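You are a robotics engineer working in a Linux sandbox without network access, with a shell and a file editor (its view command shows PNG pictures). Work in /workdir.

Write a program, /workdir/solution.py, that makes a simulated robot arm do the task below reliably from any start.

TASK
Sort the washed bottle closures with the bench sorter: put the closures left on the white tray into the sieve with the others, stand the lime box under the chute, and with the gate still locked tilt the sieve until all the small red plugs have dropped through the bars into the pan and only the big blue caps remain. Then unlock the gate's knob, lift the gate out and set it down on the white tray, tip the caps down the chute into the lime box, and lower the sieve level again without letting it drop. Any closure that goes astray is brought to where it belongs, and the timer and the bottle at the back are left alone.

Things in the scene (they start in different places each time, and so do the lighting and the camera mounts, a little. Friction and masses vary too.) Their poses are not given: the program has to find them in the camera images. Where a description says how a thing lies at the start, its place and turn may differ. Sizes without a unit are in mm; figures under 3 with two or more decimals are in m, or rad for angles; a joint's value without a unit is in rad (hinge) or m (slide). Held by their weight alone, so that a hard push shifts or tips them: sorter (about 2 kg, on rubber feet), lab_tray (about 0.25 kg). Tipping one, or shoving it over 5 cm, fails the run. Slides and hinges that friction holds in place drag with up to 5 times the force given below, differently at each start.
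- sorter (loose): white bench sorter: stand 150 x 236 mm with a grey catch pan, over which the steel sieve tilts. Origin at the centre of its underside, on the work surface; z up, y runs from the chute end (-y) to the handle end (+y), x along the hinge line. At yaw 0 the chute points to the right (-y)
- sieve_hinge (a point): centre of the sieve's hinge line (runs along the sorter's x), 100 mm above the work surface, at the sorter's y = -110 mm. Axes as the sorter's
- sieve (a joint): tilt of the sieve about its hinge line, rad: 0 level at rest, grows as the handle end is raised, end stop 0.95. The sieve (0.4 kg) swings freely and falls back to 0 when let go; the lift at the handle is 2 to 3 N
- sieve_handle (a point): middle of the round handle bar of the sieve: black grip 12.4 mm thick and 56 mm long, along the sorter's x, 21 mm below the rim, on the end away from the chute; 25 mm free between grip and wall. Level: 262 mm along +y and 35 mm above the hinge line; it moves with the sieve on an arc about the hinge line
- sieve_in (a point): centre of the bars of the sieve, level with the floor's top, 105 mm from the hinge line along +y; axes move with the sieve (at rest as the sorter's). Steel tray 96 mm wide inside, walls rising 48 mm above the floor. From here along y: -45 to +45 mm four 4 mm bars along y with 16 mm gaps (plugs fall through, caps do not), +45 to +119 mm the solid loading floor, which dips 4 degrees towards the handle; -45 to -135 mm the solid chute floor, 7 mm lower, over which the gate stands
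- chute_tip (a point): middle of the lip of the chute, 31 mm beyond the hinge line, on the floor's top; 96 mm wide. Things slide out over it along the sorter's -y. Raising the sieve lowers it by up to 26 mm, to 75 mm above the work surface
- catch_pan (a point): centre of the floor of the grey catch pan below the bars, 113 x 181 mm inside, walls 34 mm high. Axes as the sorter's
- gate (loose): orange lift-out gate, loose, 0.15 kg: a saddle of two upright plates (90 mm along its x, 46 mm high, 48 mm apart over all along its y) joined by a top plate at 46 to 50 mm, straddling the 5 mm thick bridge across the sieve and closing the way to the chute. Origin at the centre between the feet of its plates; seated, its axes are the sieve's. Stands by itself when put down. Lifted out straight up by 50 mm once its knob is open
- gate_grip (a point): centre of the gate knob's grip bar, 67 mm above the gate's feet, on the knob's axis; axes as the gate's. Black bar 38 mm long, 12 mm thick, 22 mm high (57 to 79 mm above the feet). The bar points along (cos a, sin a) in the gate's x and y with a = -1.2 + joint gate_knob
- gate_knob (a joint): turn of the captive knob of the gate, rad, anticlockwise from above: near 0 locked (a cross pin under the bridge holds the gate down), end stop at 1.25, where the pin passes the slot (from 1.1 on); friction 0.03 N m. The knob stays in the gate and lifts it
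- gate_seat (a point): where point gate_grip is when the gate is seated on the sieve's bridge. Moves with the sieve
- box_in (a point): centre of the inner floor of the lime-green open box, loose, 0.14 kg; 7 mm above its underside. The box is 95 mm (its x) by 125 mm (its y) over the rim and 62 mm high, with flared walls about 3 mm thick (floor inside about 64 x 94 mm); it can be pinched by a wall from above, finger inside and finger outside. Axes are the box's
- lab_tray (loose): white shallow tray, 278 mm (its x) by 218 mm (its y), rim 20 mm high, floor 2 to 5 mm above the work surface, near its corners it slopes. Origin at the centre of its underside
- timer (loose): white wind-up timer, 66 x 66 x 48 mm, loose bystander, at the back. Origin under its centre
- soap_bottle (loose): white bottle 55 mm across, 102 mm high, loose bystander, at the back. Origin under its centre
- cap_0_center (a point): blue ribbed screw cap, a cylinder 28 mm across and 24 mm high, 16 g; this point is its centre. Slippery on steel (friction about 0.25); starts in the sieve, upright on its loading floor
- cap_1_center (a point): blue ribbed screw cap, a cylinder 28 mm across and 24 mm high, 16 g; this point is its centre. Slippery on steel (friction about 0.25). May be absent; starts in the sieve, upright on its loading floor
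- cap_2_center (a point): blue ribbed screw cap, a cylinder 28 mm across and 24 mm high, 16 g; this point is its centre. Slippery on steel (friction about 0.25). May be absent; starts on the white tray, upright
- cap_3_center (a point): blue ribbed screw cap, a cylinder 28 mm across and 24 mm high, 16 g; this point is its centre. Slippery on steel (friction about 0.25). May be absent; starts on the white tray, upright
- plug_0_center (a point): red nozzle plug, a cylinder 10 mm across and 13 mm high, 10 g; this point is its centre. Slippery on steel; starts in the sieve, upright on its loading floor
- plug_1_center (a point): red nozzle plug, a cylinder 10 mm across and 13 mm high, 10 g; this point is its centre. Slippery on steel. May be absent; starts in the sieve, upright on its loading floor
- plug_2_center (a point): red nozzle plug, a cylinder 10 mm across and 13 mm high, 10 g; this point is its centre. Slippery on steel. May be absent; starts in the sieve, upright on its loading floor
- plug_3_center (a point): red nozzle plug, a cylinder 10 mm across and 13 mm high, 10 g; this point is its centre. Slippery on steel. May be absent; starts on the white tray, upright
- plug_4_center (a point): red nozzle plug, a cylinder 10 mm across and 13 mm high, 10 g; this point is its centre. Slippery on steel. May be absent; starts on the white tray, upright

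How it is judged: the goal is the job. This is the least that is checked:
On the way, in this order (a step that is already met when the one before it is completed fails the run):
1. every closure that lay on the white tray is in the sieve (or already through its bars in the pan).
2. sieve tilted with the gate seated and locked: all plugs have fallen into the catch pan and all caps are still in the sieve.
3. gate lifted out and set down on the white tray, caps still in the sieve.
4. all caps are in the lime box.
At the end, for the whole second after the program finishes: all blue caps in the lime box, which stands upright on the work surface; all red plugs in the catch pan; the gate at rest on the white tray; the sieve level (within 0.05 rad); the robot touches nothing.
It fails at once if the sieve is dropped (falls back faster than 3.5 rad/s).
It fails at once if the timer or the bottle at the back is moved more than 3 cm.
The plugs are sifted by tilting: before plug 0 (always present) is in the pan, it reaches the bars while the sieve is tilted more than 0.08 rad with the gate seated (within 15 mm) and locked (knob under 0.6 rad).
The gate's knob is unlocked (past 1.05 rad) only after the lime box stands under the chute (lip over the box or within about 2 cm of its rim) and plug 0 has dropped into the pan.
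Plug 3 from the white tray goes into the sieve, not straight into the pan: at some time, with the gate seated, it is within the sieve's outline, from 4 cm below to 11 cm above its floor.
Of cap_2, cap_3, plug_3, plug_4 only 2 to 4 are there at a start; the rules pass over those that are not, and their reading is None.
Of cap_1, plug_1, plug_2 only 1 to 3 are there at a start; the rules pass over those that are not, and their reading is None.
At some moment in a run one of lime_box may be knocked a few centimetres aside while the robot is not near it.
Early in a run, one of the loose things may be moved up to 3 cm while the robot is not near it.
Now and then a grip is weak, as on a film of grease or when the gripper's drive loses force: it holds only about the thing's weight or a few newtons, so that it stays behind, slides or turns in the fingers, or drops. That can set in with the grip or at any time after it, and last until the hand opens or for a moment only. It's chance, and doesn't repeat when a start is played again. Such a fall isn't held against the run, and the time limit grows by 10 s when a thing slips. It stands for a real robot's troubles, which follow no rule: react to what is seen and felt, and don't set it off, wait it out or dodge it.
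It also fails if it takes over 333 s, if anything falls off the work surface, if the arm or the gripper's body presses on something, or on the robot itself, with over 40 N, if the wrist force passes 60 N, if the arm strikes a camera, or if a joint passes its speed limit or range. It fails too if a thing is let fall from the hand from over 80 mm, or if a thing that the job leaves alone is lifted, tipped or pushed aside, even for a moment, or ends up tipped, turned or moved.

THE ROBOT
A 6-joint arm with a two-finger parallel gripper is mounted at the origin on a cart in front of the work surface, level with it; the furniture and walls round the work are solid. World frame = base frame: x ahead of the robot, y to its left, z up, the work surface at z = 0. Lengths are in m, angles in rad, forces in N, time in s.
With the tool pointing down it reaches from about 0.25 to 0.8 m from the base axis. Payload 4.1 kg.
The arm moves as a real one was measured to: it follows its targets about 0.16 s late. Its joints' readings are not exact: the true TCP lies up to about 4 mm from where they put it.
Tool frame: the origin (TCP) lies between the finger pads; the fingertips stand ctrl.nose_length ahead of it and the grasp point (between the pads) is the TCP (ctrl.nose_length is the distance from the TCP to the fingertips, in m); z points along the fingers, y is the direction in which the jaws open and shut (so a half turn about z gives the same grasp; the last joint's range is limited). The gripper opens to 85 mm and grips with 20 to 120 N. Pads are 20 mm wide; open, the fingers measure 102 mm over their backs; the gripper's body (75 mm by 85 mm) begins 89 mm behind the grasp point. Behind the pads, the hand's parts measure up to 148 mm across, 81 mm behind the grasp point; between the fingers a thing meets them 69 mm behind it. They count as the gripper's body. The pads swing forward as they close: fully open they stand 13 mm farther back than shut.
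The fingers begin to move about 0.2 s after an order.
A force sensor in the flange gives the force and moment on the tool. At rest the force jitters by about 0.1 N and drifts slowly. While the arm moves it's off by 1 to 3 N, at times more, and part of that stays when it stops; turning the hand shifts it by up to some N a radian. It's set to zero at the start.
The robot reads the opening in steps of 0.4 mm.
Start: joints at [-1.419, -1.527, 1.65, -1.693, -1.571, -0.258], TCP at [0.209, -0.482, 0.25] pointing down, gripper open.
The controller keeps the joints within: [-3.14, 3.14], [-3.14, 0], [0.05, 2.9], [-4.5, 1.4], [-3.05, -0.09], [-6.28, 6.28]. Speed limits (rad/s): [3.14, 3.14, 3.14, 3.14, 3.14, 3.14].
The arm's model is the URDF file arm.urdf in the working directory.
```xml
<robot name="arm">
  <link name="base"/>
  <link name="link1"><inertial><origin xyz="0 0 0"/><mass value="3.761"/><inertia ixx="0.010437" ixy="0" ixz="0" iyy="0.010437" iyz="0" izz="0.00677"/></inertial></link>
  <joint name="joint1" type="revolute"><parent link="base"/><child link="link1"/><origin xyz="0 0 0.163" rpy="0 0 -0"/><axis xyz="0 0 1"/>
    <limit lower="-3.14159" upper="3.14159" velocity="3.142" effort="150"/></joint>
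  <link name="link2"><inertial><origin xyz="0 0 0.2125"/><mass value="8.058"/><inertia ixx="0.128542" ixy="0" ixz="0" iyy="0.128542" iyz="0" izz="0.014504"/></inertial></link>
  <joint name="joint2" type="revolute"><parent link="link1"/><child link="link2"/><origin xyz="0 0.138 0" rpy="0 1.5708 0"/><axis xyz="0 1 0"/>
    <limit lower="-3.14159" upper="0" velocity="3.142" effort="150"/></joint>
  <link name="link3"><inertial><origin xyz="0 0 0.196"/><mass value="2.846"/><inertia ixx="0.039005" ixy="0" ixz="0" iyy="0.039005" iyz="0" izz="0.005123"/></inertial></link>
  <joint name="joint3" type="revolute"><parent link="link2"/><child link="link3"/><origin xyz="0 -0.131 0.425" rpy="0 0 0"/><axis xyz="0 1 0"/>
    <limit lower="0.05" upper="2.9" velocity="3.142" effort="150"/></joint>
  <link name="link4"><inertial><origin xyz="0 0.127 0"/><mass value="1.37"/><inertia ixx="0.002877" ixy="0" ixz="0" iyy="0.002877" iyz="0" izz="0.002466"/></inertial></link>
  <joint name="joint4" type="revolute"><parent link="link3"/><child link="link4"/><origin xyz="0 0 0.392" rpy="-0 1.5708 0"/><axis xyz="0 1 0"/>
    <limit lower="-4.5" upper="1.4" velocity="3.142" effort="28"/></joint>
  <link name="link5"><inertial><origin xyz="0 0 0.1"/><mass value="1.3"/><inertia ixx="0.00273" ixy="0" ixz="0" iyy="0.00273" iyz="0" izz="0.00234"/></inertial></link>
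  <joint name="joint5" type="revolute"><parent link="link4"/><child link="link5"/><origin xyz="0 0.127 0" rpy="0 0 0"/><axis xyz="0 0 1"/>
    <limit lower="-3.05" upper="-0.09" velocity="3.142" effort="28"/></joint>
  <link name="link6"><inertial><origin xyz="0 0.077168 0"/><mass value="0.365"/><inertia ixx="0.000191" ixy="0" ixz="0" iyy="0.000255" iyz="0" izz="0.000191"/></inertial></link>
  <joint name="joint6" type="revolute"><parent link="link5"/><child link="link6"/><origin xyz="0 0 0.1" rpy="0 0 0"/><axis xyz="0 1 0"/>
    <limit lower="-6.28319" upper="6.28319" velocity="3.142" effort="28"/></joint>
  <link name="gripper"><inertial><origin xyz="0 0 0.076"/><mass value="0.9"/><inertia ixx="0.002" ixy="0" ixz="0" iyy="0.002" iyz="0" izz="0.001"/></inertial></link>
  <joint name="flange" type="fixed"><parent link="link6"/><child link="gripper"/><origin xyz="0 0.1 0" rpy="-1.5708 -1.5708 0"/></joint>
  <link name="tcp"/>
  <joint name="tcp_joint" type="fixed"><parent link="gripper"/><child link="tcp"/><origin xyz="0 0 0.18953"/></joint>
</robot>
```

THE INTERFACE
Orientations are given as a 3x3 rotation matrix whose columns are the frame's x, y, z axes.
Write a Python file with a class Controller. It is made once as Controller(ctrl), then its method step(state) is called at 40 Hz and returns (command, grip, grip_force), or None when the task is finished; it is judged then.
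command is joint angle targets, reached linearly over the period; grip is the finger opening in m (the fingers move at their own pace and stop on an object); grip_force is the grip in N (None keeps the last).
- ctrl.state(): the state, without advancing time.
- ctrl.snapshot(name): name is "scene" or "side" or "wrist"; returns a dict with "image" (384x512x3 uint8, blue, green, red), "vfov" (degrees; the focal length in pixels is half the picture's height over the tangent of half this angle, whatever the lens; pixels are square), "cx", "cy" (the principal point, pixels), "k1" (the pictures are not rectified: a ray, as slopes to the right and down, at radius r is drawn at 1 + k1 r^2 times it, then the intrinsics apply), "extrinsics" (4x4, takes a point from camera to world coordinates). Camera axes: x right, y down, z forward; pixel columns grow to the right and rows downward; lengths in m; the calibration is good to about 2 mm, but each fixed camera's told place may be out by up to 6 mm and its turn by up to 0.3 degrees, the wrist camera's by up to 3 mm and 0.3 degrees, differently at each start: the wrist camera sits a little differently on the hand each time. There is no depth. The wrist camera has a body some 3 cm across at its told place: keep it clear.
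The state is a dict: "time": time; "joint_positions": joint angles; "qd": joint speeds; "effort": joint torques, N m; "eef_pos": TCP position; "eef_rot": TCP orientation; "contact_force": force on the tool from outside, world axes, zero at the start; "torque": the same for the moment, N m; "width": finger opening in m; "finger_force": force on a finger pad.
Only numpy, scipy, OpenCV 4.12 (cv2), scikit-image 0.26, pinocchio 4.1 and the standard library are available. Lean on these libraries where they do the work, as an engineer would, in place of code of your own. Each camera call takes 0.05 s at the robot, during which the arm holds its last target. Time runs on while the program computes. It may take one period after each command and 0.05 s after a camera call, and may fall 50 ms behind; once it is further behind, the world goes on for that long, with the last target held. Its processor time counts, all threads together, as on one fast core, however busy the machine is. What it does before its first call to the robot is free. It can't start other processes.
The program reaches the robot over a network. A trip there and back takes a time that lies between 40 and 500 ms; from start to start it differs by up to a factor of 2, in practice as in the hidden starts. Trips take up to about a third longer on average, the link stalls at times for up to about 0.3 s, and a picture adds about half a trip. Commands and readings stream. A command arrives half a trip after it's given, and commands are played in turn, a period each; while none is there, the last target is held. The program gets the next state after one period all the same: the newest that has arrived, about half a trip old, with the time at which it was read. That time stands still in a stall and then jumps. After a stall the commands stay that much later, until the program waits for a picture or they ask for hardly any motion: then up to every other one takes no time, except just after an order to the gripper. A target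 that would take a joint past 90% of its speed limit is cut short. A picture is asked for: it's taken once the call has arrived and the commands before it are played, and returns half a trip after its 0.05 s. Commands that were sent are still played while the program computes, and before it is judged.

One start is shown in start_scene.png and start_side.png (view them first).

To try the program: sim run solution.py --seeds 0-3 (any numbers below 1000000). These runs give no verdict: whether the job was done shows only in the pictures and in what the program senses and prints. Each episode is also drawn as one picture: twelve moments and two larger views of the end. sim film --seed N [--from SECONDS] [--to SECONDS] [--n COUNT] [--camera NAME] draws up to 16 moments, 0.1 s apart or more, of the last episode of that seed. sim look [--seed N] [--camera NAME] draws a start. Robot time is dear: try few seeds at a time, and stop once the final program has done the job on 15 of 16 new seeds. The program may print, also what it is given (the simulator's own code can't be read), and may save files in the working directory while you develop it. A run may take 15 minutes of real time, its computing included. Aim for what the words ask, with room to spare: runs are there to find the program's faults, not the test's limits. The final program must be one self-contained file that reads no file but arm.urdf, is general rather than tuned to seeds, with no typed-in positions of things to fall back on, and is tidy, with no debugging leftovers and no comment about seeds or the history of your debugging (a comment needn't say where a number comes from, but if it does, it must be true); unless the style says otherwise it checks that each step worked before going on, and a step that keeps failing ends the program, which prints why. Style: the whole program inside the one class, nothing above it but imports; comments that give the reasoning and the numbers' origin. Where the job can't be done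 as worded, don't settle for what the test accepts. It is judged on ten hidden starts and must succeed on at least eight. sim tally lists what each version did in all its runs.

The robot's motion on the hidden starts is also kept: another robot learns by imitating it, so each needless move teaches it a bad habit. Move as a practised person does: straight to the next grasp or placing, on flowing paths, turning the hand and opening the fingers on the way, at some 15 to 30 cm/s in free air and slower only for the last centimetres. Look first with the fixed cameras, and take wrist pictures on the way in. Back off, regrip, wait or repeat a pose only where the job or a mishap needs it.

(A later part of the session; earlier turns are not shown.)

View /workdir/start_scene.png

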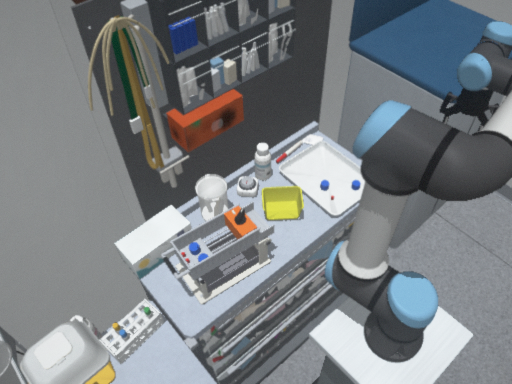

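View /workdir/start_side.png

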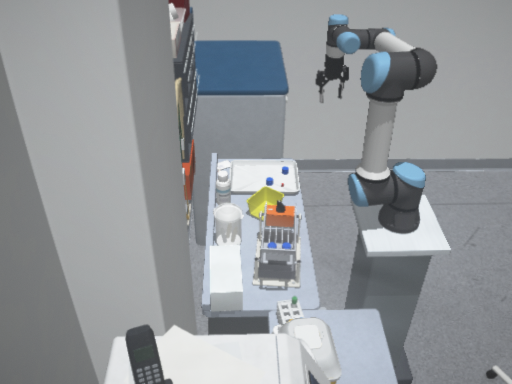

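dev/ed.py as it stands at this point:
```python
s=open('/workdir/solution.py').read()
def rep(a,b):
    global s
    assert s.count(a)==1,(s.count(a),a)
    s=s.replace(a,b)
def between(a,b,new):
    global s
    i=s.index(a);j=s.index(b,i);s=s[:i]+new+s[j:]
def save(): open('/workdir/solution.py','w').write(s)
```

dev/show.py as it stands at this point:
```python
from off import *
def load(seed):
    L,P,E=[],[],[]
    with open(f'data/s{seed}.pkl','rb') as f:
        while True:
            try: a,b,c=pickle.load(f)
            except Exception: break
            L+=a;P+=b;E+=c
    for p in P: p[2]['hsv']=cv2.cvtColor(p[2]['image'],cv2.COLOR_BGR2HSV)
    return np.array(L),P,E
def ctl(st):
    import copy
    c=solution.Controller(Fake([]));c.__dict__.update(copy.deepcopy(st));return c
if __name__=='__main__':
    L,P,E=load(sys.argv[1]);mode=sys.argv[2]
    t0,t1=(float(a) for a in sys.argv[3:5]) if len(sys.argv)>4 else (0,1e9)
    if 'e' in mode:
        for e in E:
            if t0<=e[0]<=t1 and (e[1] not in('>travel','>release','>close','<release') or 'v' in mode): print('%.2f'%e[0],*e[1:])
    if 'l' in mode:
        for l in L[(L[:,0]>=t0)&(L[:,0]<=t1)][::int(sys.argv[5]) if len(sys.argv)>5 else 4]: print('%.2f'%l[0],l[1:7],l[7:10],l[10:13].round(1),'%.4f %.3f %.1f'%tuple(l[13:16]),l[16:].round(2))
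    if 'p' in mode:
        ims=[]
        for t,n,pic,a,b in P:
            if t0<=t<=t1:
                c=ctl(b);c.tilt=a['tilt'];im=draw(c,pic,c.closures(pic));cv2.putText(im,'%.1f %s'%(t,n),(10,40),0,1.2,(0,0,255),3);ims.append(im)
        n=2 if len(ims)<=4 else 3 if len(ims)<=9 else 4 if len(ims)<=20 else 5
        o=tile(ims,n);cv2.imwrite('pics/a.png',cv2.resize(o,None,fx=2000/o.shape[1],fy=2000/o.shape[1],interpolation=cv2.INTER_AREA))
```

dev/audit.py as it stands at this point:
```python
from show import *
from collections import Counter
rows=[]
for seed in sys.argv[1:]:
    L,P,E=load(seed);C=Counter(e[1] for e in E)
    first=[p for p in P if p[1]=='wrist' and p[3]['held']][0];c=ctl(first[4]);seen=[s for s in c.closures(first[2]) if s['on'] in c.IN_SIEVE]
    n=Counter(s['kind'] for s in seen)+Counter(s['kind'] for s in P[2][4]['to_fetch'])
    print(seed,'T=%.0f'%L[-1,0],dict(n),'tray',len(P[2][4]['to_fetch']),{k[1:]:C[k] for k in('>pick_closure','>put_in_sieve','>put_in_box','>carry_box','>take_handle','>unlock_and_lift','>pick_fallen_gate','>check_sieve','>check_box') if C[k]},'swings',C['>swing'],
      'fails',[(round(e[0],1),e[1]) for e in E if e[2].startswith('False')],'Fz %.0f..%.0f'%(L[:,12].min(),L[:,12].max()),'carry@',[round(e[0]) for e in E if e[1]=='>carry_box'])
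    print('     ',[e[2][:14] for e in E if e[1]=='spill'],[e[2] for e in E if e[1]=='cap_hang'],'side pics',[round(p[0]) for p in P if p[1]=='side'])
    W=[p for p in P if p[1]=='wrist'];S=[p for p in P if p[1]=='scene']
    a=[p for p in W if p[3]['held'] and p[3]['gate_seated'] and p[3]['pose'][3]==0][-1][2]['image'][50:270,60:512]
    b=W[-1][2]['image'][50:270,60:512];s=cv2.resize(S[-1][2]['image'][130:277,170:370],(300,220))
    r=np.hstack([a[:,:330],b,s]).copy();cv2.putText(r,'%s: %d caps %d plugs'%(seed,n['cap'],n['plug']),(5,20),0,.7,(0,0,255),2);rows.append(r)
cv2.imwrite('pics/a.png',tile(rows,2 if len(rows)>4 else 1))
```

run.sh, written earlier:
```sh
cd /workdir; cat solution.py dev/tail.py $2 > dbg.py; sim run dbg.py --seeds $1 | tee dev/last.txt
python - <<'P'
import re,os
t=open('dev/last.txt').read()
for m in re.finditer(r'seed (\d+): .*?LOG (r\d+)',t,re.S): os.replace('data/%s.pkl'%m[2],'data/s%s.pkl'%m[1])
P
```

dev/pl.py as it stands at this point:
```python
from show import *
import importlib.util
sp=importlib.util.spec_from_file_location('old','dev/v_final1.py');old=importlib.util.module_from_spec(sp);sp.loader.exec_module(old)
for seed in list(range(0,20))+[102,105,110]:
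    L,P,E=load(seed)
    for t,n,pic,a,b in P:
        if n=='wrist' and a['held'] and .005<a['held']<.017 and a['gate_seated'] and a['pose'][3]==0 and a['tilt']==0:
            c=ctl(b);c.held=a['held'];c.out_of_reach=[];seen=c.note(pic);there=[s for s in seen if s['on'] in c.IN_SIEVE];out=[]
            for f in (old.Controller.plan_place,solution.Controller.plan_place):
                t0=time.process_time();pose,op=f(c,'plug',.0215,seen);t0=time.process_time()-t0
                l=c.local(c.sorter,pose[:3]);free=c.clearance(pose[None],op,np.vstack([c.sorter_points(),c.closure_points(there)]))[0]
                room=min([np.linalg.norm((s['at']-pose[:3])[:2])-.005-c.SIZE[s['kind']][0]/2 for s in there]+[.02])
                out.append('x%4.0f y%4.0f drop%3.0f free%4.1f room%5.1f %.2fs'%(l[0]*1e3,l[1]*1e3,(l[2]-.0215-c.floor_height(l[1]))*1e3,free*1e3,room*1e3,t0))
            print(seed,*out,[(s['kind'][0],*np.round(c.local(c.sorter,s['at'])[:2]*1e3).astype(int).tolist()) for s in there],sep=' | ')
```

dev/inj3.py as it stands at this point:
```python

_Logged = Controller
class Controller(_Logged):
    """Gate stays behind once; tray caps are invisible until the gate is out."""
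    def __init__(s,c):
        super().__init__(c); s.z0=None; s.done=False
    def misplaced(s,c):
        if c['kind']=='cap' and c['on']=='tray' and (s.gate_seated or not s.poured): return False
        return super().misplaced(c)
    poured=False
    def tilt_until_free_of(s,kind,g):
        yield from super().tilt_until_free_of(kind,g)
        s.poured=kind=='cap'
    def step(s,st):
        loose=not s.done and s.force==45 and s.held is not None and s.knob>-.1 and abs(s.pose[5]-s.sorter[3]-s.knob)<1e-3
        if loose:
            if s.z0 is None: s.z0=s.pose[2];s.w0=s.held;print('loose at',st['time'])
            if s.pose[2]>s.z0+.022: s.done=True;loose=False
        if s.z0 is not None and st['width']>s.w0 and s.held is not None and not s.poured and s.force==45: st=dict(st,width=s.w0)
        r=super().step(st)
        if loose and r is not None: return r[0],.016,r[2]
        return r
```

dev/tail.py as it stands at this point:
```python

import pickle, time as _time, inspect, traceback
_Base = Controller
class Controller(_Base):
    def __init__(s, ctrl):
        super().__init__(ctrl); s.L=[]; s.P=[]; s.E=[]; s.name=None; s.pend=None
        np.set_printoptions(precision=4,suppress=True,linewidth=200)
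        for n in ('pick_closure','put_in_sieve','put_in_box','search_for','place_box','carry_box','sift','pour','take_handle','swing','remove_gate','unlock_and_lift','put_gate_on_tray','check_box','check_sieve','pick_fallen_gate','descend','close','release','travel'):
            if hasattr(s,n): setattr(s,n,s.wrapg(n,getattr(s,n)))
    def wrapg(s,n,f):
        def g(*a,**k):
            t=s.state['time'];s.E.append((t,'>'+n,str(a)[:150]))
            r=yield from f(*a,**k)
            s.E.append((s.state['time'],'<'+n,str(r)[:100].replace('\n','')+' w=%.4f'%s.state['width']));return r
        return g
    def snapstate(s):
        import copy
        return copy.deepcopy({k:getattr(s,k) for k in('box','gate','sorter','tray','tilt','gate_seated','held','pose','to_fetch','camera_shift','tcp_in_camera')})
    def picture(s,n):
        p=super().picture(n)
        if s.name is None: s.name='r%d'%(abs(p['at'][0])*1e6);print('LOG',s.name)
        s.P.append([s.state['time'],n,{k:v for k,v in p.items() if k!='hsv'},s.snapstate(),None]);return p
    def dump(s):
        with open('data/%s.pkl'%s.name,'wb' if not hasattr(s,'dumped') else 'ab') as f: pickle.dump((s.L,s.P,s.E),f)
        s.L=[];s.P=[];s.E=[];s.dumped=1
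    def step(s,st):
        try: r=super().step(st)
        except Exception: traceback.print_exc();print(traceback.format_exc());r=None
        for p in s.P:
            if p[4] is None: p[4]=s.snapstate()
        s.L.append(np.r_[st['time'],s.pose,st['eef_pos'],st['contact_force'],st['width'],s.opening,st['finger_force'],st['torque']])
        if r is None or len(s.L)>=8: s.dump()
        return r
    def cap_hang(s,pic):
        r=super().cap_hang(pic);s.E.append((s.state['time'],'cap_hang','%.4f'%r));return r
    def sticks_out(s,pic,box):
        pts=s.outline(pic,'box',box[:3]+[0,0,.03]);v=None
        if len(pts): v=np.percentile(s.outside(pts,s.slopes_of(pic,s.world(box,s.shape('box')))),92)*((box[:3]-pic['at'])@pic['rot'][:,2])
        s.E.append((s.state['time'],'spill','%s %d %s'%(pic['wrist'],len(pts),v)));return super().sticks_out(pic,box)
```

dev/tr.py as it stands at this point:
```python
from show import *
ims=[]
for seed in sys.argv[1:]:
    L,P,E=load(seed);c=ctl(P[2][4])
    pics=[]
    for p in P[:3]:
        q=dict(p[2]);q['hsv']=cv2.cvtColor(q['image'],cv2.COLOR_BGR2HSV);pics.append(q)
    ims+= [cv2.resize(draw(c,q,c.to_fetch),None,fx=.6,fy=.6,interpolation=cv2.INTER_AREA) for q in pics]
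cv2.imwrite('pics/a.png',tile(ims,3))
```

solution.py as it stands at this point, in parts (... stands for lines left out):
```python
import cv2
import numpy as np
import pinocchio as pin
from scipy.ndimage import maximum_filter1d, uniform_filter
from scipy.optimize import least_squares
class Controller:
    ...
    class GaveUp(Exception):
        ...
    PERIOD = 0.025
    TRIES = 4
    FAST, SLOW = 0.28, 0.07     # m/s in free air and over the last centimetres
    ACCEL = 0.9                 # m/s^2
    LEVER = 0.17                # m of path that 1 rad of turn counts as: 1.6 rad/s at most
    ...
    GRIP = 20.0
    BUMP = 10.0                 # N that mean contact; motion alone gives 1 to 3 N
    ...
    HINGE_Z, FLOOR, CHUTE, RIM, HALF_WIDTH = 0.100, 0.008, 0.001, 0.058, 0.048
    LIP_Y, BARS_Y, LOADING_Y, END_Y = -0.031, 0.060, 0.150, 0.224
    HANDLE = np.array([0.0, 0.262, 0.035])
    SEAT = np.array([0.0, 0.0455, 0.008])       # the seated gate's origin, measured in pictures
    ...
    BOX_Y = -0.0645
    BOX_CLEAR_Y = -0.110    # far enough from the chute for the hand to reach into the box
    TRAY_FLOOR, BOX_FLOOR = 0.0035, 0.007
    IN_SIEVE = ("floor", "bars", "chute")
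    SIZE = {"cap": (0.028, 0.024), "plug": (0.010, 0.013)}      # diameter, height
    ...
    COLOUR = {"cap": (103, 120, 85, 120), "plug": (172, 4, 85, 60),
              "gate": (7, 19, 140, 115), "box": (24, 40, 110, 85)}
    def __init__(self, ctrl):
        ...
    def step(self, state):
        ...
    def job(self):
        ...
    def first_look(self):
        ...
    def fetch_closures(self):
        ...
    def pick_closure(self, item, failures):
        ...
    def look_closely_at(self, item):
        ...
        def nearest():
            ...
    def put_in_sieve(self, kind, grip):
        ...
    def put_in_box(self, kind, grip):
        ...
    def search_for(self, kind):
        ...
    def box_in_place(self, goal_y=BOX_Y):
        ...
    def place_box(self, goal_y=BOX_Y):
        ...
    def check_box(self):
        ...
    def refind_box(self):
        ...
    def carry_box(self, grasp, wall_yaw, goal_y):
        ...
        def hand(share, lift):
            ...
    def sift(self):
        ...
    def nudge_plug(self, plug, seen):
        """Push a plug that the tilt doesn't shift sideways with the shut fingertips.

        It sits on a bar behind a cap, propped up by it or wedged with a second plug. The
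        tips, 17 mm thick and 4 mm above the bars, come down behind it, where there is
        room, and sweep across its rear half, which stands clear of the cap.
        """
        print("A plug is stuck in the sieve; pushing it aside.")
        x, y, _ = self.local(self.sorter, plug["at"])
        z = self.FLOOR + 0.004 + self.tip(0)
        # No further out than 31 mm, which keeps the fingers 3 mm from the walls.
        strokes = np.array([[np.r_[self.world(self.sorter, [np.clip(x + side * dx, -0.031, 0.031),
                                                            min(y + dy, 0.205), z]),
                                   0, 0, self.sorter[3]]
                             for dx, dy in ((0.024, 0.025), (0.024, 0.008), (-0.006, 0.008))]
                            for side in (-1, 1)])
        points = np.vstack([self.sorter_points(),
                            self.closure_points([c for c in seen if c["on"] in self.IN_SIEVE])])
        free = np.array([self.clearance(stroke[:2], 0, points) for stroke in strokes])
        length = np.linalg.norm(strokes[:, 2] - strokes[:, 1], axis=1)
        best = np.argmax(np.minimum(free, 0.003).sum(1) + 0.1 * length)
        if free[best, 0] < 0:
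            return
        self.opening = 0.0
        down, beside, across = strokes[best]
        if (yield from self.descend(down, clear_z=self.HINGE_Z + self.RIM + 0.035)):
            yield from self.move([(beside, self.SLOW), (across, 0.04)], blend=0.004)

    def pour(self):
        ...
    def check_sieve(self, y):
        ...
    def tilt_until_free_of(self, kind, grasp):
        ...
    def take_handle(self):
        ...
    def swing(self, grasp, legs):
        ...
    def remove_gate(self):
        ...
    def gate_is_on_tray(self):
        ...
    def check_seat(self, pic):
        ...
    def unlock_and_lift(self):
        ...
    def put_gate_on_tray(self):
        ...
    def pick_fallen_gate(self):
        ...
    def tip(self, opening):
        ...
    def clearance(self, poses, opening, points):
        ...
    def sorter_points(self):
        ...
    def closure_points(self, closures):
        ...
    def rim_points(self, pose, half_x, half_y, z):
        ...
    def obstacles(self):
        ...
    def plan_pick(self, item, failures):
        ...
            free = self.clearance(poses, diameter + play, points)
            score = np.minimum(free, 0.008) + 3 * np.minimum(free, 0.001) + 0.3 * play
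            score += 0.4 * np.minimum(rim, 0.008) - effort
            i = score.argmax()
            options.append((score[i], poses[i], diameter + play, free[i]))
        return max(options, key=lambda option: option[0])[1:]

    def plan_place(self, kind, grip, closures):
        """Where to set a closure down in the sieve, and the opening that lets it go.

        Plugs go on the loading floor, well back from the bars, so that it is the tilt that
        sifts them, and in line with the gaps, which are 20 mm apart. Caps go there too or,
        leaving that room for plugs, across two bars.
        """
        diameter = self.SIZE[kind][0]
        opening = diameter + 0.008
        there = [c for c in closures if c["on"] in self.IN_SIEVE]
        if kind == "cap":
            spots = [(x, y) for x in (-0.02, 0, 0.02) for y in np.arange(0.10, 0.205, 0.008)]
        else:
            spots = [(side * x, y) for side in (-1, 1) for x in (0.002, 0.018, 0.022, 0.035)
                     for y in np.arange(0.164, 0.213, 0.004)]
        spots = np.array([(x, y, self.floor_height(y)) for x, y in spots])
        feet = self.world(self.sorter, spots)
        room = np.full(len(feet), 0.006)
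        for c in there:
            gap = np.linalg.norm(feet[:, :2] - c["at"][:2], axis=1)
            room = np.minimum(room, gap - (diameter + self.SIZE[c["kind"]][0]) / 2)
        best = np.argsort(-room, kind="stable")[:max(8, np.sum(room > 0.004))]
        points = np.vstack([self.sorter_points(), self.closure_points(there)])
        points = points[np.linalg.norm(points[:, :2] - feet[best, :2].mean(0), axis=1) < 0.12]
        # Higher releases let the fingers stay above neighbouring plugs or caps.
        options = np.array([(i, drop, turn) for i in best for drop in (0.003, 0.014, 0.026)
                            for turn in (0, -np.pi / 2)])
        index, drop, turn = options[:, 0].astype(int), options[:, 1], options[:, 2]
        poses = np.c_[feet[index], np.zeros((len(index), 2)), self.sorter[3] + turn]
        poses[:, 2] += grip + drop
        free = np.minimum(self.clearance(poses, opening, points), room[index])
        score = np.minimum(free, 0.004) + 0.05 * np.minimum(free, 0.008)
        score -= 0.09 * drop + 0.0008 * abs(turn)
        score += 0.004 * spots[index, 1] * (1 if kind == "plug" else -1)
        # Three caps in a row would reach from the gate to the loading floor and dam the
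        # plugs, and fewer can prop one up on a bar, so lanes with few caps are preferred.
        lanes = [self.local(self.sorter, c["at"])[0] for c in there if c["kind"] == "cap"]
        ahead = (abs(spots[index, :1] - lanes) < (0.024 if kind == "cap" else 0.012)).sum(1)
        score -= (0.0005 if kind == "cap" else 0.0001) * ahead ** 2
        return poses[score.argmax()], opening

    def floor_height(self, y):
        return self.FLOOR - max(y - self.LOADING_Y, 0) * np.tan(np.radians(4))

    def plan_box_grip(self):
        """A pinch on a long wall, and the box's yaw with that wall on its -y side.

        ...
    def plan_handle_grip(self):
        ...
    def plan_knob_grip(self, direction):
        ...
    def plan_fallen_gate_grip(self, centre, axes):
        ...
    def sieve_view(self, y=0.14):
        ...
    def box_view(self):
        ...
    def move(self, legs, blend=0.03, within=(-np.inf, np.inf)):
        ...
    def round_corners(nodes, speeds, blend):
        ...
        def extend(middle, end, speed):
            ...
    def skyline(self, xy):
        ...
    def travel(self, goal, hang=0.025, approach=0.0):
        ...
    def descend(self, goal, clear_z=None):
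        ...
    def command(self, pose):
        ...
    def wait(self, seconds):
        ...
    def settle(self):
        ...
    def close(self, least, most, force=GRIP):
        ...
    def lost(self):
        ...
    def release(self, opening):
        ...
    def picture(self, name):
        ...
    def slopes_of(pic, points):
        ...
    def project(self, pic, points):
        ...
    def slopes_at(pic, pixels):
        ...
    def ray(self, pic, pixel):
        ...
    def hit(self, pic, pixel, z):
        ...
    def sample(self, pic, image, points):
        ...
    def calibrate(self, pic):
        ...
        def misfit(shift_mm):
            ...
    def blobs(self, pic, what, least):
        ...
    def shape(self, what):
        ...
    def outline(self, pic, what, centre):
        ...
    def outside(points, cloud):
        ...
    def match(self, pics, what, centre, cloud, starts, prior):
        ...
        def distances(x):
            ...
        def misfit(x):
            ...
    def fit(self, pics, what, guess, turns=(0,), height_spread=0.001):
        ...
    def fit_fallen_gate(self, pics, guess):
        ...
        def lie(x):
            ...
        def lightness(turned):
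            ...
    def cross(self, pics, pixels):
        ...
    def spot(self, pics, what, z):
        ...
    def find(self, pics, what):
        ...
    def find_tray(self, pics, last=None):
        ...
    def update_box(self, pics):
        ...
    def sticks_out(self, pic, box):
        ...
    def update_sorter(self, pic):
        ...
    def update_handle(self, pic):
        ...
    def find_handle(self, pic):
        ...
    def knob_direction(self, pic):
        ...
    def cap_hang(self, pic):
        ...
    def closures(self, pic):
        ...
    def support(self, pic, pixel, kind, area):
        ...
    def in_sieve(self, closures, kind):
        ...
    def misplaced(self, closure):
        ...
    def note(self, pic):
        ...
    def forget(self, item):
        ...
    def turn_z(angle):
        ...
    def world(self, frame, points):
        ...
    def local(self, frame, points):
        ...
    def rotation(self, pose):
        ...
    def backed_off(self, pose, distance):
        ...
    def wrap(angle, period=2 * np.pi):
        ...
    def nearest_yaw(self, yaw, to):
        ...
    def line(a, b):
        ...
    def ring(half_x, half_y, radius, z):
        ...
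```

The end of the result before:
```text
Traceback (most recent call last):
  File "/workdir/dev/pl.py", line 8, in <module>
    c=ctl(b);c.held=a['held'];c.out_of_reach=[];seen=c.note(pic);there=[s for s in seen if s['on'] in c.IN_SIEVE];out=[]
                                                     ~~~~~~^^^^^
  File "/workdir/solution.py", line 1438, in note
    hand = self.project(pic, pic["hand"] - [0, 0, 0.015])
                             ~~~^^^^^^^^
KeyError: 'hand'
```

```bash
cd /workdir && sed -i "s/            c=ctl(b);c.held/            pic.setdefault('hand',a['pose'][:3]);c=ctl(b);c.held/" dev/pl.py && python dev/pl.py
```

```text
0 | x -12 y 200 drop 26 free 4.4 room  6.4 0.00s | x  -2 y 192 drop 26 free 4.9 room  7.3 0.00s | [('c', 21, 175), ('c', -26, 177), ('p', 33, 212), ('p', 2, 209), ('p', -30, 211)]
0 | x  -8 y 196 drop 26 free 4.7 room  6.1 0.00s | x  -2 y 192 drop 26 free 4.9 room  7.2 0.00s | [('c', 21, 176), ('c', 19, 116), ('c', -26, 177), ('c', -21, 125), ('p', -14, 217), ('p', 33, 213), ('p', 2, 209), ('p', -30, 211)]
1 | x -28 y 180 drop  3 free 5.2 room 11.2 0.01s | x -18 y 200 drop 26 free 4.4 room  7.2 0.01s | [('c', 2, 177), ('p', 33, 215), ('p', -31, 211)]
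1 | x  32 y 184 drop 14 free 5.0 room 11.7 0.01s | x -18 y 200 drop 26 free 4.4 room  7.3 0.00s | [('c', 2, 177), ('p', 33, 215), ('p', -32, 210), ('p', -28, 181)]
2 | x  24 y 184 drop  3 free 8.4 room 20.0 0.01s | x  22 y 184 drop  3 free 7.1 room 20.0 0.00s | [('c', -25, 179), ('p', 33, 216), ('p', 0, 211), ('p', -29, 215)]
3 | x  -8 y 200 drop 26 free 4.4 room  4.7 0.00s | x  -2 y 196 drop 26 free 4.7 room  5.7 0.00s | [('c', 23, 179), ('c', -21, 179), ('c', 19, 116), ('p', 32, 211), ('p', 1, 211), ('p', -25, 210)]
3 | x  -8 y 200 drop 26 free 4.4 room  4.5 0.00s | x  -2 y 196 drop 26 free 4.7 room  5.7 0.00s | [('c', 23, 179), ('c', -22, 179), ('c', 18, 116), ('p', 15, 217), ('p', 32, 210), ('p', 1, 211), ('p', -26, 210)]
4 | x   8 y 180 drop  3 free 6.6 room 14.5 0.01s | x  18 y 180 drop  3 free 6.6 room 20.0 0.01s | [('c', -25, 177), ('c', 21, 116), ('p', 2, 210), ('p', -32, 211)]
5 | x  24 y 192 drop  3 free 7.1 room 20.0 0.01s | x  22 y 184 drop  3 free 7.1 room 16.4 0.01s | [('c', -13, 178), ('c', 19, 115), ('c', -20, 124), ('p', -33, 213), ('p', 1, 212)]
6 | x  28 y 184 drop  3 free 6.0 room 20.0 0.01s | x  18 y 180 drop  3 free 7.1 room 18.7 0.01s | [('c', -19, 174), ('c', 19, 116), ('p', 4, 210), ('p', -32, 216)]
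6 | x  32 y 168 drop 14 free 5.0 room  6.8 0.01s | x  18 y 172 drop 14 free 5.3 room  6.3 0.00s | [('c', 19, 116), ('c', -19, 174), ('p', 4, 210), ('p', 28, 184), ('p', -32, 216)]
7 | x  -8 y 200 drop 26 free 4.4 room  8.6 0.01s | x  -2 y 200 drop 26 free 4.4 room 12.1 0.00s | [('c', 25, 177), ('c', -22, 176), ('c', 19, 116), ('p', 33, 214), ('p', -29, 213)]
8 | x  24 y 192 drop  3 free 7.1 room 18.6 0.01s | x  22 y 184 drop  3 free 5.8 room 20.0 0.01s | [('c', -20, 175), ('c', 19, 115), ('p', 1, 209), ('p', -28, 211)]
8 | x  32 y 176 drop 14 free 5.0 room  7.4 0.01s | x  18 y 164 drop  3 free 5.0 room 18.8 0.00s | [('c', 19, 115), ('c', -20, 175), ('c', -20, 124), ('p', 25, 192), ('p', 1, 209), ('p', -28, 211)]
9 | x  12 y 184 drop  3 free 5.8 room 14.3 0.01s | x  18 y 180 drop  3 free 9.5 room 19.9 0.01s | [('c', -21, 179), ('p', -32, 215), ('p', 29, 212)]
9 | x  28 y 188 drop 14 free 4.2 room  6.1 0.01s | x  22 y 172 drop 14 free 5.3 room  6.6 0.00s | [('c', -21, 179), ('p', -32, 215), ('p', 29, 213), ('p', 12, 185)]
10 | x   4 y 204 drop  3 free 5.4 room 16.3 0.01s | x   2 y 204 drop  3 free 5.2 room 17.4 0.00s | [('c', 22, 174), ('c', -22, 174), ('p', -29, 209)]
10 | x  -8 y 196 drop 26 free 4.7 room  6.2 0.00s | x  -2 y 192 drop 26 free 4.9 room  5.2 0.00s | [('c', 22, 174), ('c', -22, 174), ('p', 5, 205), ('p', -29, 209)]
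11 | x   8 y 192 drop  3 free 6.3 room 14.6 0.01s | x  18 y 180 drop  3 free 6.0 room 20.0 0.01s | [('c', -23, 179), ('p', 32, 209), ('p', -32, 209)]
12 | x  12 y 204 drop  3 free 4.3 room 13.2 0.01s | x  18 y 204 drop  3 free 4.3 room 11.2 0.00s | [('c', 26, 175), ('c', -23, 180), ('c', 19, 116), ('p', -30, 213)]
13 | x  -4 y 192 drop 26 free 4.9 room  6.6 0.00s | x  -2 y 192 drop 26 free 4.9 room  5.5 0.00s | [('c', 20, 181), ('c', -23, 174), ('c', 19, 115), ('p', 34, 213), ('p', -3, 210), ('p', -28, 210)]
13 | x  -4 y 188 drop 26 free 5.2 room  4.1 0.00s | x   2 y 164 drop 26 free 6.9 room  6.1 0.00s | [('c', 20, 181), ('c', -23, 174), ('c', 19, 115), ('c', -20, 124), ('p', -3, 215), ('p', -3, 202), ('p', 34, 213), ('p', -28, 210)]
14 | x  -8 y 200 drop 26 free 4.4 room  4.3 0.01s | x  -2 y 196 drop 26 free 4.7 room  6.0 0.00s | [('c', 23, 176), ('c', -25, 181), ('c', 19, 116), ('p', 0, 212), ('p', -31, 209)]
14 | x  -0 y 200 drop 26 free 4.4 room  6.2 0.01s | x   2 y 200 drop 26 free 4.4 room  7.3 0.00s | [('c', 22, 176), ('c', -25, 181), ('c', 19, 116), ('c', -18, 124), ('p', -8, 214), ('p', 1, 220), ('p', -31, 209)]
15 | x   8 y 200 drop 26 free 4.4 room  4.4 0.00s | x   2 y 196 drop 26 free 4.7 room  4.8 0.00s | [('c', 22, 179), ('c', -19, 176), ('p', -30, 212), ('p', -2, 210)]
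16 | x  -4 y 200 drop 26 free 4.4 room  6.9 0.00s | x  -2 y 200 drop 26 free 4.4 room  6.1 0.00s | [('c', 19, 180), ('c', -20, 180), ('c', 19, 115), ('p', 4, 215), ('p', -32, 216), ('p', -16, 132)]
16 | x  -4 y 200 drop 26 free 4.4 room  6.9 0.00s | x  -2 y 200 drop 26 free 4.4 room  6.2 0.00s | [('c', 19, 180), ('c', -20, 180), ('c', 19, 115), ('p', 4, 215), ('p', -32, 216)]
17 | x  -0 y 200 drop 26 free 4.4 room  7.9 0.00s | x  -2 y 200 drop 26 free 4.4 room  6.6 0.00s | [('c', 23, 174), ('c', -18, 180), ('p', 33, 210), ('p', -29, 212)]
17 | x  -4 y 200 drop 26 free 4.4 room  5.5 0.00s | x  -2 y 200 drop 26 free 4.4 room  4.1 0.00s | [('c', 23, 174), ('c', -18, 180), ('c', 20, 115), ('p', 12, 200), ('p', 33, 210), ('p', -29, 212)]
18 | x  -4 y 200 drop 26 free 4.4 room  6.1 0.00s | x  -2 y 200 drop 26 free 4.4 room  7.4 0.00s | [('c', 19, 176), ('c', -20, 180), ('p', 32, 216), ('p', -30, 215)]
18 | x  -4 y 200 drop 26 free 4.4 room  6.1 0.00s | x  -2 y 200 drop 26 free 4.4 room  7.4 0.00s | [('c', 19, 176), ('c', -20, 180), ('p', -30, 215), ('p', -18, 208), ('p', 32, 216)]
102 | x  -8 y 200 drop 26 free 4.4 room  4.5 0.00s | x  -2 y 196 drop 26 free 4.7 room  6.9 0.00s | [('c', 19, 180), ('c', -21, 173), ('c', 19, 115), ('c', -20, 124), ('p', 29, 209), ('p', -1, 213), ('p', -30, 211)]
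105 | x   8 y 184 drop  3 free 6.8 room 13.8 0.01s | x  18 y 180 drop  3 free 7.9 room 20.0 0.00s | [('c', -24, 176), ('p', 31, 211), ('p', -2, 214), ('p', -28, 214)]
110 | x   8 y 180 drop  3 free 5.8 room 12.4 0.01s | x  18 y 176 drop  3 free 9.1 room 20.0 0.00s | [('c', -23, 175), ('c', 19, 116), ('c', -20, 124), ('p', 27, 208), ('p', -30, 216)]
110 | x  28 y 180 drop  3 free 3.7 room  9.6 0.01s | x  22 y 188 drop 14 free 4.2 room  5.4 0.00s | [('c', -23, 175), ('c', 19, 116), ('c', -20, 124), ('p', 27, 208), ('p', -30, 216), ('p', 8, 181)]
```

```bash
cd /workdir && cat > dev/e15.py <<'E'
from ed import *
rep('(-0.006, 0.008))]','(0.004, 0.008))]')
rep('''        if free[best, 0] < 0:
            return
''','''        if free[best, 0] < 0 or free[best, 1] < -0.005:     # sideways, closures give way
            return
''')
save()
src=open('/workdir/dev/v_final1.py').read()
i=src.index('    def plan_place');j=src.index('    def floor_height')
open('/workdir/dev/inj4.py','w').write('\n_Logged = Controller\nclass Controller(_Logged):\n'+src[i:j])
E
python dev/e15.py; sed -i "s/'pick_fallen_gate','descend'/'pick_fallen_gate','nudge_plug','descend'/" dev/tail.py; bash dev/run.sh 200 dev/inj4.py | grep -v drawn; python dev/show.py 200 e 33 200 | cut -c1-150 | grep -v "<travel\|<swing"; python dev/audit.py 200
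```

```text
seed 200: ran (84.39 s, 0.12 s of it while the program computed)
  peaks (forces smoothed over 0.04 s; joint_speed as a share of its limit): {'wrist_N': 12.32, 'joint_speed': 0.38}
  printed:
    LOG r135867
    A plug is stuck in the sieve; pushing it aside.
    Done: caps in the box, plugs in the pan, gate on the tray, sieve level.
1 run
33.75 >descend (array([ 0.4768,  0.3672,  0.1403, -0.4968,  0.0565, -0.1133]),)
34.58 <descend True w=0.0258
35.17 <close True w=0.0102
35.17 <take_handle (array([ 0.4768,  0.3672,  0.1403, -0.4968,  0.0565, -0.1133]), {'image': array([[[ 74,  76,  79],  w=0.0102
35.17 >swing (array([ 0.4768,  0.3672,  0.1403, -0.4968,  0.0565, -0.1133]), [(0.16, 0.45), (0.42, 0.2), (0.55, 0.3)])
37.68 >swing (array([ 0.4768,  0.3672,  0.1403, -0.4968,  0.0565, -0.1133]), [(0.12, 0.5)])
38.95 >swing (array([ 0.4768,  0.3672,  0.1403, -0.4968,  0.0565, -0.1133]), [(0.16, 0.45), (0.42, 0.2), (0.68, 0.3)])
41.67 >swing (array([ 0.4768,  0.3672,  0.1403, -0.4968,  0.0565, -0.1133]), [(0.12, 0.5)])
43.27 >swing (array([ 0.4768,  0.3672,  0.1403, -0.4968,  0.0565, -0.1133]), [(0.16, 0.45), (0.42, 0.2), (0.8, 0.3)])
46.38 >swing (array([ 0.4768,  0.3672,  0.1403, -0.4968,  0.0565, -0.1133]), [(0.07, 0.5), (0.004, 0.15)])
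48.97 >check_sieve (0.13,)
50.23 <check_sieve [{'kind': 'cap', 'on': 'bars', 'at': array([0.4407, 0.2146, 0.12  ]), 'seen_from': array([0.5021, 0. w=0.0282
50.23 >check_sieve (0.08,)
50.99 <check_sieve [{'kind': 'cap', 'on': 'bars', 'at': array([0.4412, 0.2135, 0.12  ]), 'seen_from': array([0.4939, 0. w=0.0282
50.99 >nudge_plug ({'kind': 'plug', 'on': 'bars', 'at': array([0.4461, 0.2335, 0.1145]), 'seen_from': array([0.5021, 0.2405, 0.3982])}, [{'kind': 'cap
50.99 >descend (array([ 0.4728,  0.2556,  0.131 ,  0.    ,  0.    , -0.1127]),)
52.42 <descend True w=0.0000
53.24 <nudge_plug None w=0.0000
53.24 >place_box ()
53.24 <place_box None w=0.0000
53.24 >take_handle ()
54.42 >descend (array([ 0.4766,  0.3675,  0.1403, -0.4968,  0.0562, -0.1127]),)
55.50 <descend True w=0.0258
56.11 <close True w=0.0102
56.11 <take_handle (array([ 0.4766,  0.3675,  0.1403, -0.4968,  0.0562, -0.1127]), {'image': array([[[ 75,  76,  80],  w=0.0102
56.11 >swing (array([ 0.4766,  0.3675,  0.1403, -0.4968,  0.0562, -0.1127]), [(0.16, 0.45), (0.42, 0.2), (0.55, 0.3)])
58.63 >swing (array([ 0.4766,  0.3675,  0.1403, -0.4968,  0.0562, -0.1127]), [(0.07, 0.5), (0.004, 0.15)])
60.75 >check_sieve (0.13,)
62.02 <check_sieve [{'kind': 'cap', 'on': 'bars', 'at': array([0.4355, 0.1865, 0.12  ]), 'seen_from': array([0.5019, 0. w=0.0282
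62.02 <sift None w=0.0282
62.02 >remove_gate ()
62.02 >place_box ()
62.02 <place_box None w=0.0282
62.02 >unlock_and_lift ()
63.38 >descend (array([ 0.4552,  0.1479,  0.1867,  0.    ,  0.    , -1.2632]),)
64.30 <descend True w=0.0360
64.96 <close True w=0.0086
67.56 <unlock_and_lift None w=0.0086
67.56 >put_gate_on_tray ()
69.45 >descend (array([ 0.4712, -0.2683,  0.0861,  0.    ,  0.    , -0.    ]),)
70.14 <descend True w=0.0086
70.52 <put_gate_on_tray None w=0.0133
70.52 >check_box ()
72.17 <check_box None w=0.0325
72.17 <remove_gate None w=0.0325
72.17 >pour ()
72.17 >place_box ()
72.17 <place_box None w=0.0325
72.17 >take_handle ()
74.38 >descend (array([ 0.4771,  0.3687,  0.1403, -0.4967,  0.0575, -0.1153]),)
75.25 <descend True w=0.0258
75.83 <close True w=0.0102
75.83 <take_handle (array([ 0.4771,  0.3687,  0.1403, -0.4967,  0.0575, -0.1153]), {'image': array([[[ 73,  75,  78],  w=0.0102
75.83 spill True 110 0.0002603915349550299
75.83 spill False 79 -0.00025319075133480826
75.83 >swing (array([ 0.4771,  0.3687,  0.1403, -0.4967,  0.0575, -0.1153]), [(0.16, 0.45), (0.42, 0.2), (0.55, 0.3)])
78.60 >swing (array([ 0.4771,  0.3687,  0.1403, -0.4967,  0.0575, -0.1153]), [(0.07, 0.5), (0.004, 0.15)])
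80.70 >check_sieve (-0.045,)
82.55 <check_sieve [{'kind': 'cap', 'on': 'box', 'at': array([0.4168, 0.0492, 0.019 ]), 'seen_from': array([0.4807, 0.0 w=0.0282
82.55 <pour None w=0.0282
200 T=83 {'cap': 4, 'plug': 3} tray 3 {'pick_closure': 3, 'put_in_sieve': 3, 'carry_box': 1, 'take_handle': 3, 'unlock_and_lift': 1, 'check_sieve': 4, 'check_box': 2} swings 10 fails [(75.8, 'spill')] Fz -6..13 carry@ [29]
      ['True 110 0.000', 'False 79 -0.00'] ['0.0252', '0.0235'] side pics [0]
```

```bash
cd /workdir && sim film --seed 200 --from 51.8 --to 54.4 --n 12 --camera wrist; python dev/show.py 200 l 51.8 54.2 6; cp $(ls -t pics/part* | head -1) pics/b.png
```

View /workdir/pics/b.png

```text
picture: /workdir/pics/part_4_200.png
51.82 [ 0.4672  0.2492  0.1957  0.      0.     -0.113 ] [0.4299 0.2065 0.2197] [ 1.1 -0.6 -0.7] 0.0012 0.000 0.0 [-0.03  0.05  0.01]
51.97 [ 0.4728  0.2556  0.1775  0.      0.     -0.1127] [0.4488 0.2278 0.2082] [-0.4 -0.2 -0.9] 0.0000 0.000 0.0 [ 0.02 -0.01 -0.  ]
52.11 [ 0.4728  0.2556  0.1535  0.      0.     -0.1127] [0.4642 0.2455 0.1968] [1.2 0.3 0.1] 0.0000 0.000 0.0 [ 0.1  -0.08  0.02]
52.26 [ 0.4728  0.2556  0.1377  0.      0.     -0.1127] [0.4714 0.2537 0.1788] [ 1.5 -0.3 -0. ] 0.0000 0.000 0.0 [ 0.05 -0.03  0.  ]
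52.40 [ 0.4728  0.2556  0.131   0.      0.     -0.1127] [0.4727 0.2553 0.1578] [ 0.8  0.3 -1.2] 0.0000 0.000 0.0 [ 0.02 -0.   -0.  ]
52.57 [ 0.4719  0.2479  0.131   0.      0.     -0.1127] [0.4727 0.2556 0.1395] [-0.1 -0.6 -0.7] 0.0000 0.000 0.0 [ 0.01  0.01 -0.  ]
52.72 [ 0.4691  0.2393  0.131   0.      0.     -0.1127] [0.4726 0.2547 0.1325] [-0.5  0.9 -0.9] 0.0000 0.000 0.0 [ 0.08 -0.    0.01]
52.87 [ 0.4629  0.2396  0.131   0.      0.     -0.1127] [0.4719 0.2478 0.1312] [-1.  -0.4 -0.8] 0.0000 0.000 0.0 [ 0.02 -0.01 -0.01]
53.01 [ 0.4569  0.2403  0.131   0.      0.     -0.1127] [0.469  0.2413 0.131 ] [ 0.4 -1.1 -0.3] 0.0000 0.000 0.0 [-0.05 -0.01  0.01]
53.14 [ 0.4517  0.2409  0.131   0.      0.     -0.1127] [0.4641 0.24   0.131 ] [-0.2 -0.2 -0.6] 0.0000 0.000 0.0 [ 0.   -0.    0.01]
53.31 [ 0.451   0.241   0.1355  0.      0.     -0.1127] [0.4576 0.2403 0.131 ] [ 0.1 -0.4 -0.7] 0.0000 0.026 0.0 [ 0.01 -0.    0.  ]
53.47 [ 0.451   0.241   0.158   0.      0.     -0.1127] [0.4526 0.2408 0.1312] [ 0.1 -0.2 -0.6] 0.0000 0.026 0.0 [0.01 0.05 0.01]
53.62 [ 0.4513  0.2423  0.185  -0.0043  0.0005 -0.1127] [0.4511 0.2409 0.1374] [ 0.4 -1.1 -2.5] 0.0047 0.026 0.0 [0.02 0.01 0.01]
53.75 [ 0.4537  0.2544  0.2002 -0.044   0.005  -0.1127] [0.4511 0.241  0.1547] [-0.6 -1.3 -1.1] 0.0246 0.026 0.0 [ 0.01 -0.01  0.01]
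53.91 [ 0.4595  0.2825  0.2015 -0.1364  0.0154 -0.1127] [0.4517 0.2428 0.18  ] [-0.6 -2.3 -0.4] 0.0258 0.026 0.0 [-0.07  0.01  0.01]
54.07 [ 0.4668  0.3186  0.2002 -0.2547  0.0288 -0.1127] [0.4542 0.2545 0.197 ] [ 0.1 -2.1  0.3] 0.0258 0.026 0.0 [-0.09  0.03  0.01]
54.19 [ 0.4742  0.3546  0.1981 -0.3729  0.0422 -0.1127] [0.4585 0.2748 0.2009] [-0.7 -1.9 -0. ] 0.0258 0.026 0.0 [0.09 0.   0.01]
```

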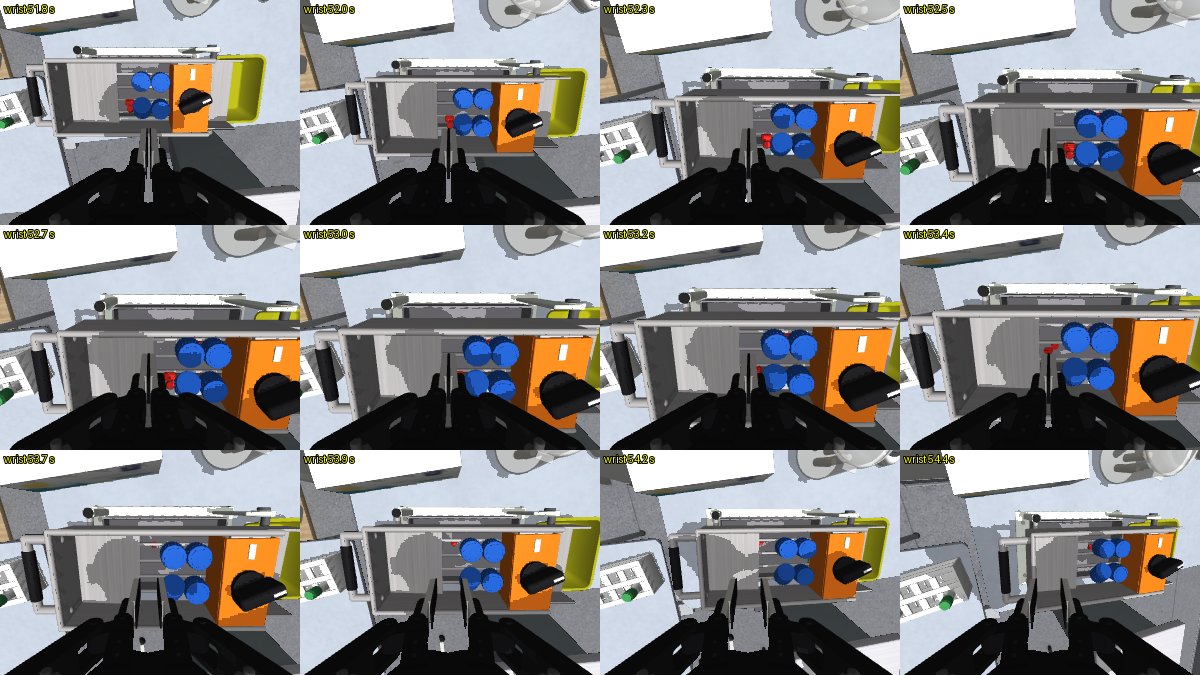

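```bash
cd /workdir && cat > dev/e16.py <<'E'
from ed import *
rep('''            yield from self.move([(beside, self.SLOW), (across, 0.04)], blend=0.004)
''','''            above_caps = self.backed_off(across, 0.03)
            yield from self.move([(beside, self.SLOW), (across, 0.04), (above_caps, 0.18)], 0.004)
''')
save()
E
python dev/e16.py; awk 'length>100{print FILENAME": "FNR}' solution.py; md5sum solution.py; sim run solution.py --seeds 204-207 | tee -a dev/final.txt | grep -v drawn
cat > dev/ends.py <<'E'
import sys,re,subprocess,cv2,numpy as np
t=open('dev/final.txt').read();rows=[]
def film(seed,a,cam):
    o=subprocess.run(f'sim film --seed {seed} --from {a:.2f} --to {a+.05:.2f} --n 1 --camera {cam}',shell=True,capture_output=True,text=True).stdout
    return cv2.imread(o.split('picture: ')[1].strip())[:,:600]
for s in sys.argv[1:]:
    T=float(re.findall(rf'seed {s}: ran \(([\d.]+)',t)[-1])
    a=cv2.resize(film(s,0,'scene')[120:340,130:470],(510,330),interpolation=cv2.INTER_CUBIC)
    b=cv2.resize(film(s,T-.1,'scene')[120:340,130:470],(510,330),interpolation=cv2.INTER_CUBIC)
    w=cv2.resize(film(s,T-.1,'wrist')[60:280,:400],(600,330),interpolation=cv2.INTER_CUBIC)
    r=np.hstack([a,b,w]);cv2.putText(r,s,(5,30),0,1,(0,0,255),2);rows.append(r)
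cv2.imwrite('pics/a.png',np.vstack(rows))
E
python dev/ends.py 204 205 206 207
```

View /workdir/pics/a.png

```text
4360b8101eb8fb7c9e7dc80373546881  solution.py
seed 204: ran (56.83 s, 0.07 s of it while the program computed)
  peaks (forces smoothed over 0.04 s; joint_speed as a share of its limit): {'wrist_N': 6.8, 'joint_speed': 0.38}
  printed:
    Done: caps in the box, plugs in the pan, gate on the tray, sieve level.
seed 205: ran (75.38 s, 0.11 s of it while the program computed)
  peaks (forces smoothed over 0.04 s; joint_speed as a share of its limit): {'wrist_N': 6.63, 'joint_speed': 0.41}
  printed:
    Done: caps in the box, plugs in the pan, gate on the tray, sieve level.
seed 206: ran (63.79 s, 0.09 s of it while the program computed)
  peaks (forces smoothed over 0.04 s; joint_speed as a share of its limit): {'wrist_N': 8.45, 'joint_speed': 0.4}
  printed:
    Done: caps in the box, plugs in the pan, gate on the tray, sieve level.
seed 207: ran (75.94 s, 0.08 s of it while the program computed)
  peaks (forces smoothed over 0.04 s; joint_speed as a share of its limit): {'wrist_N': 6.91, 'joint_speed': 0.57}
  printed:
    Finished, but a cap seen on the bench wasn't found there
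4 run
```

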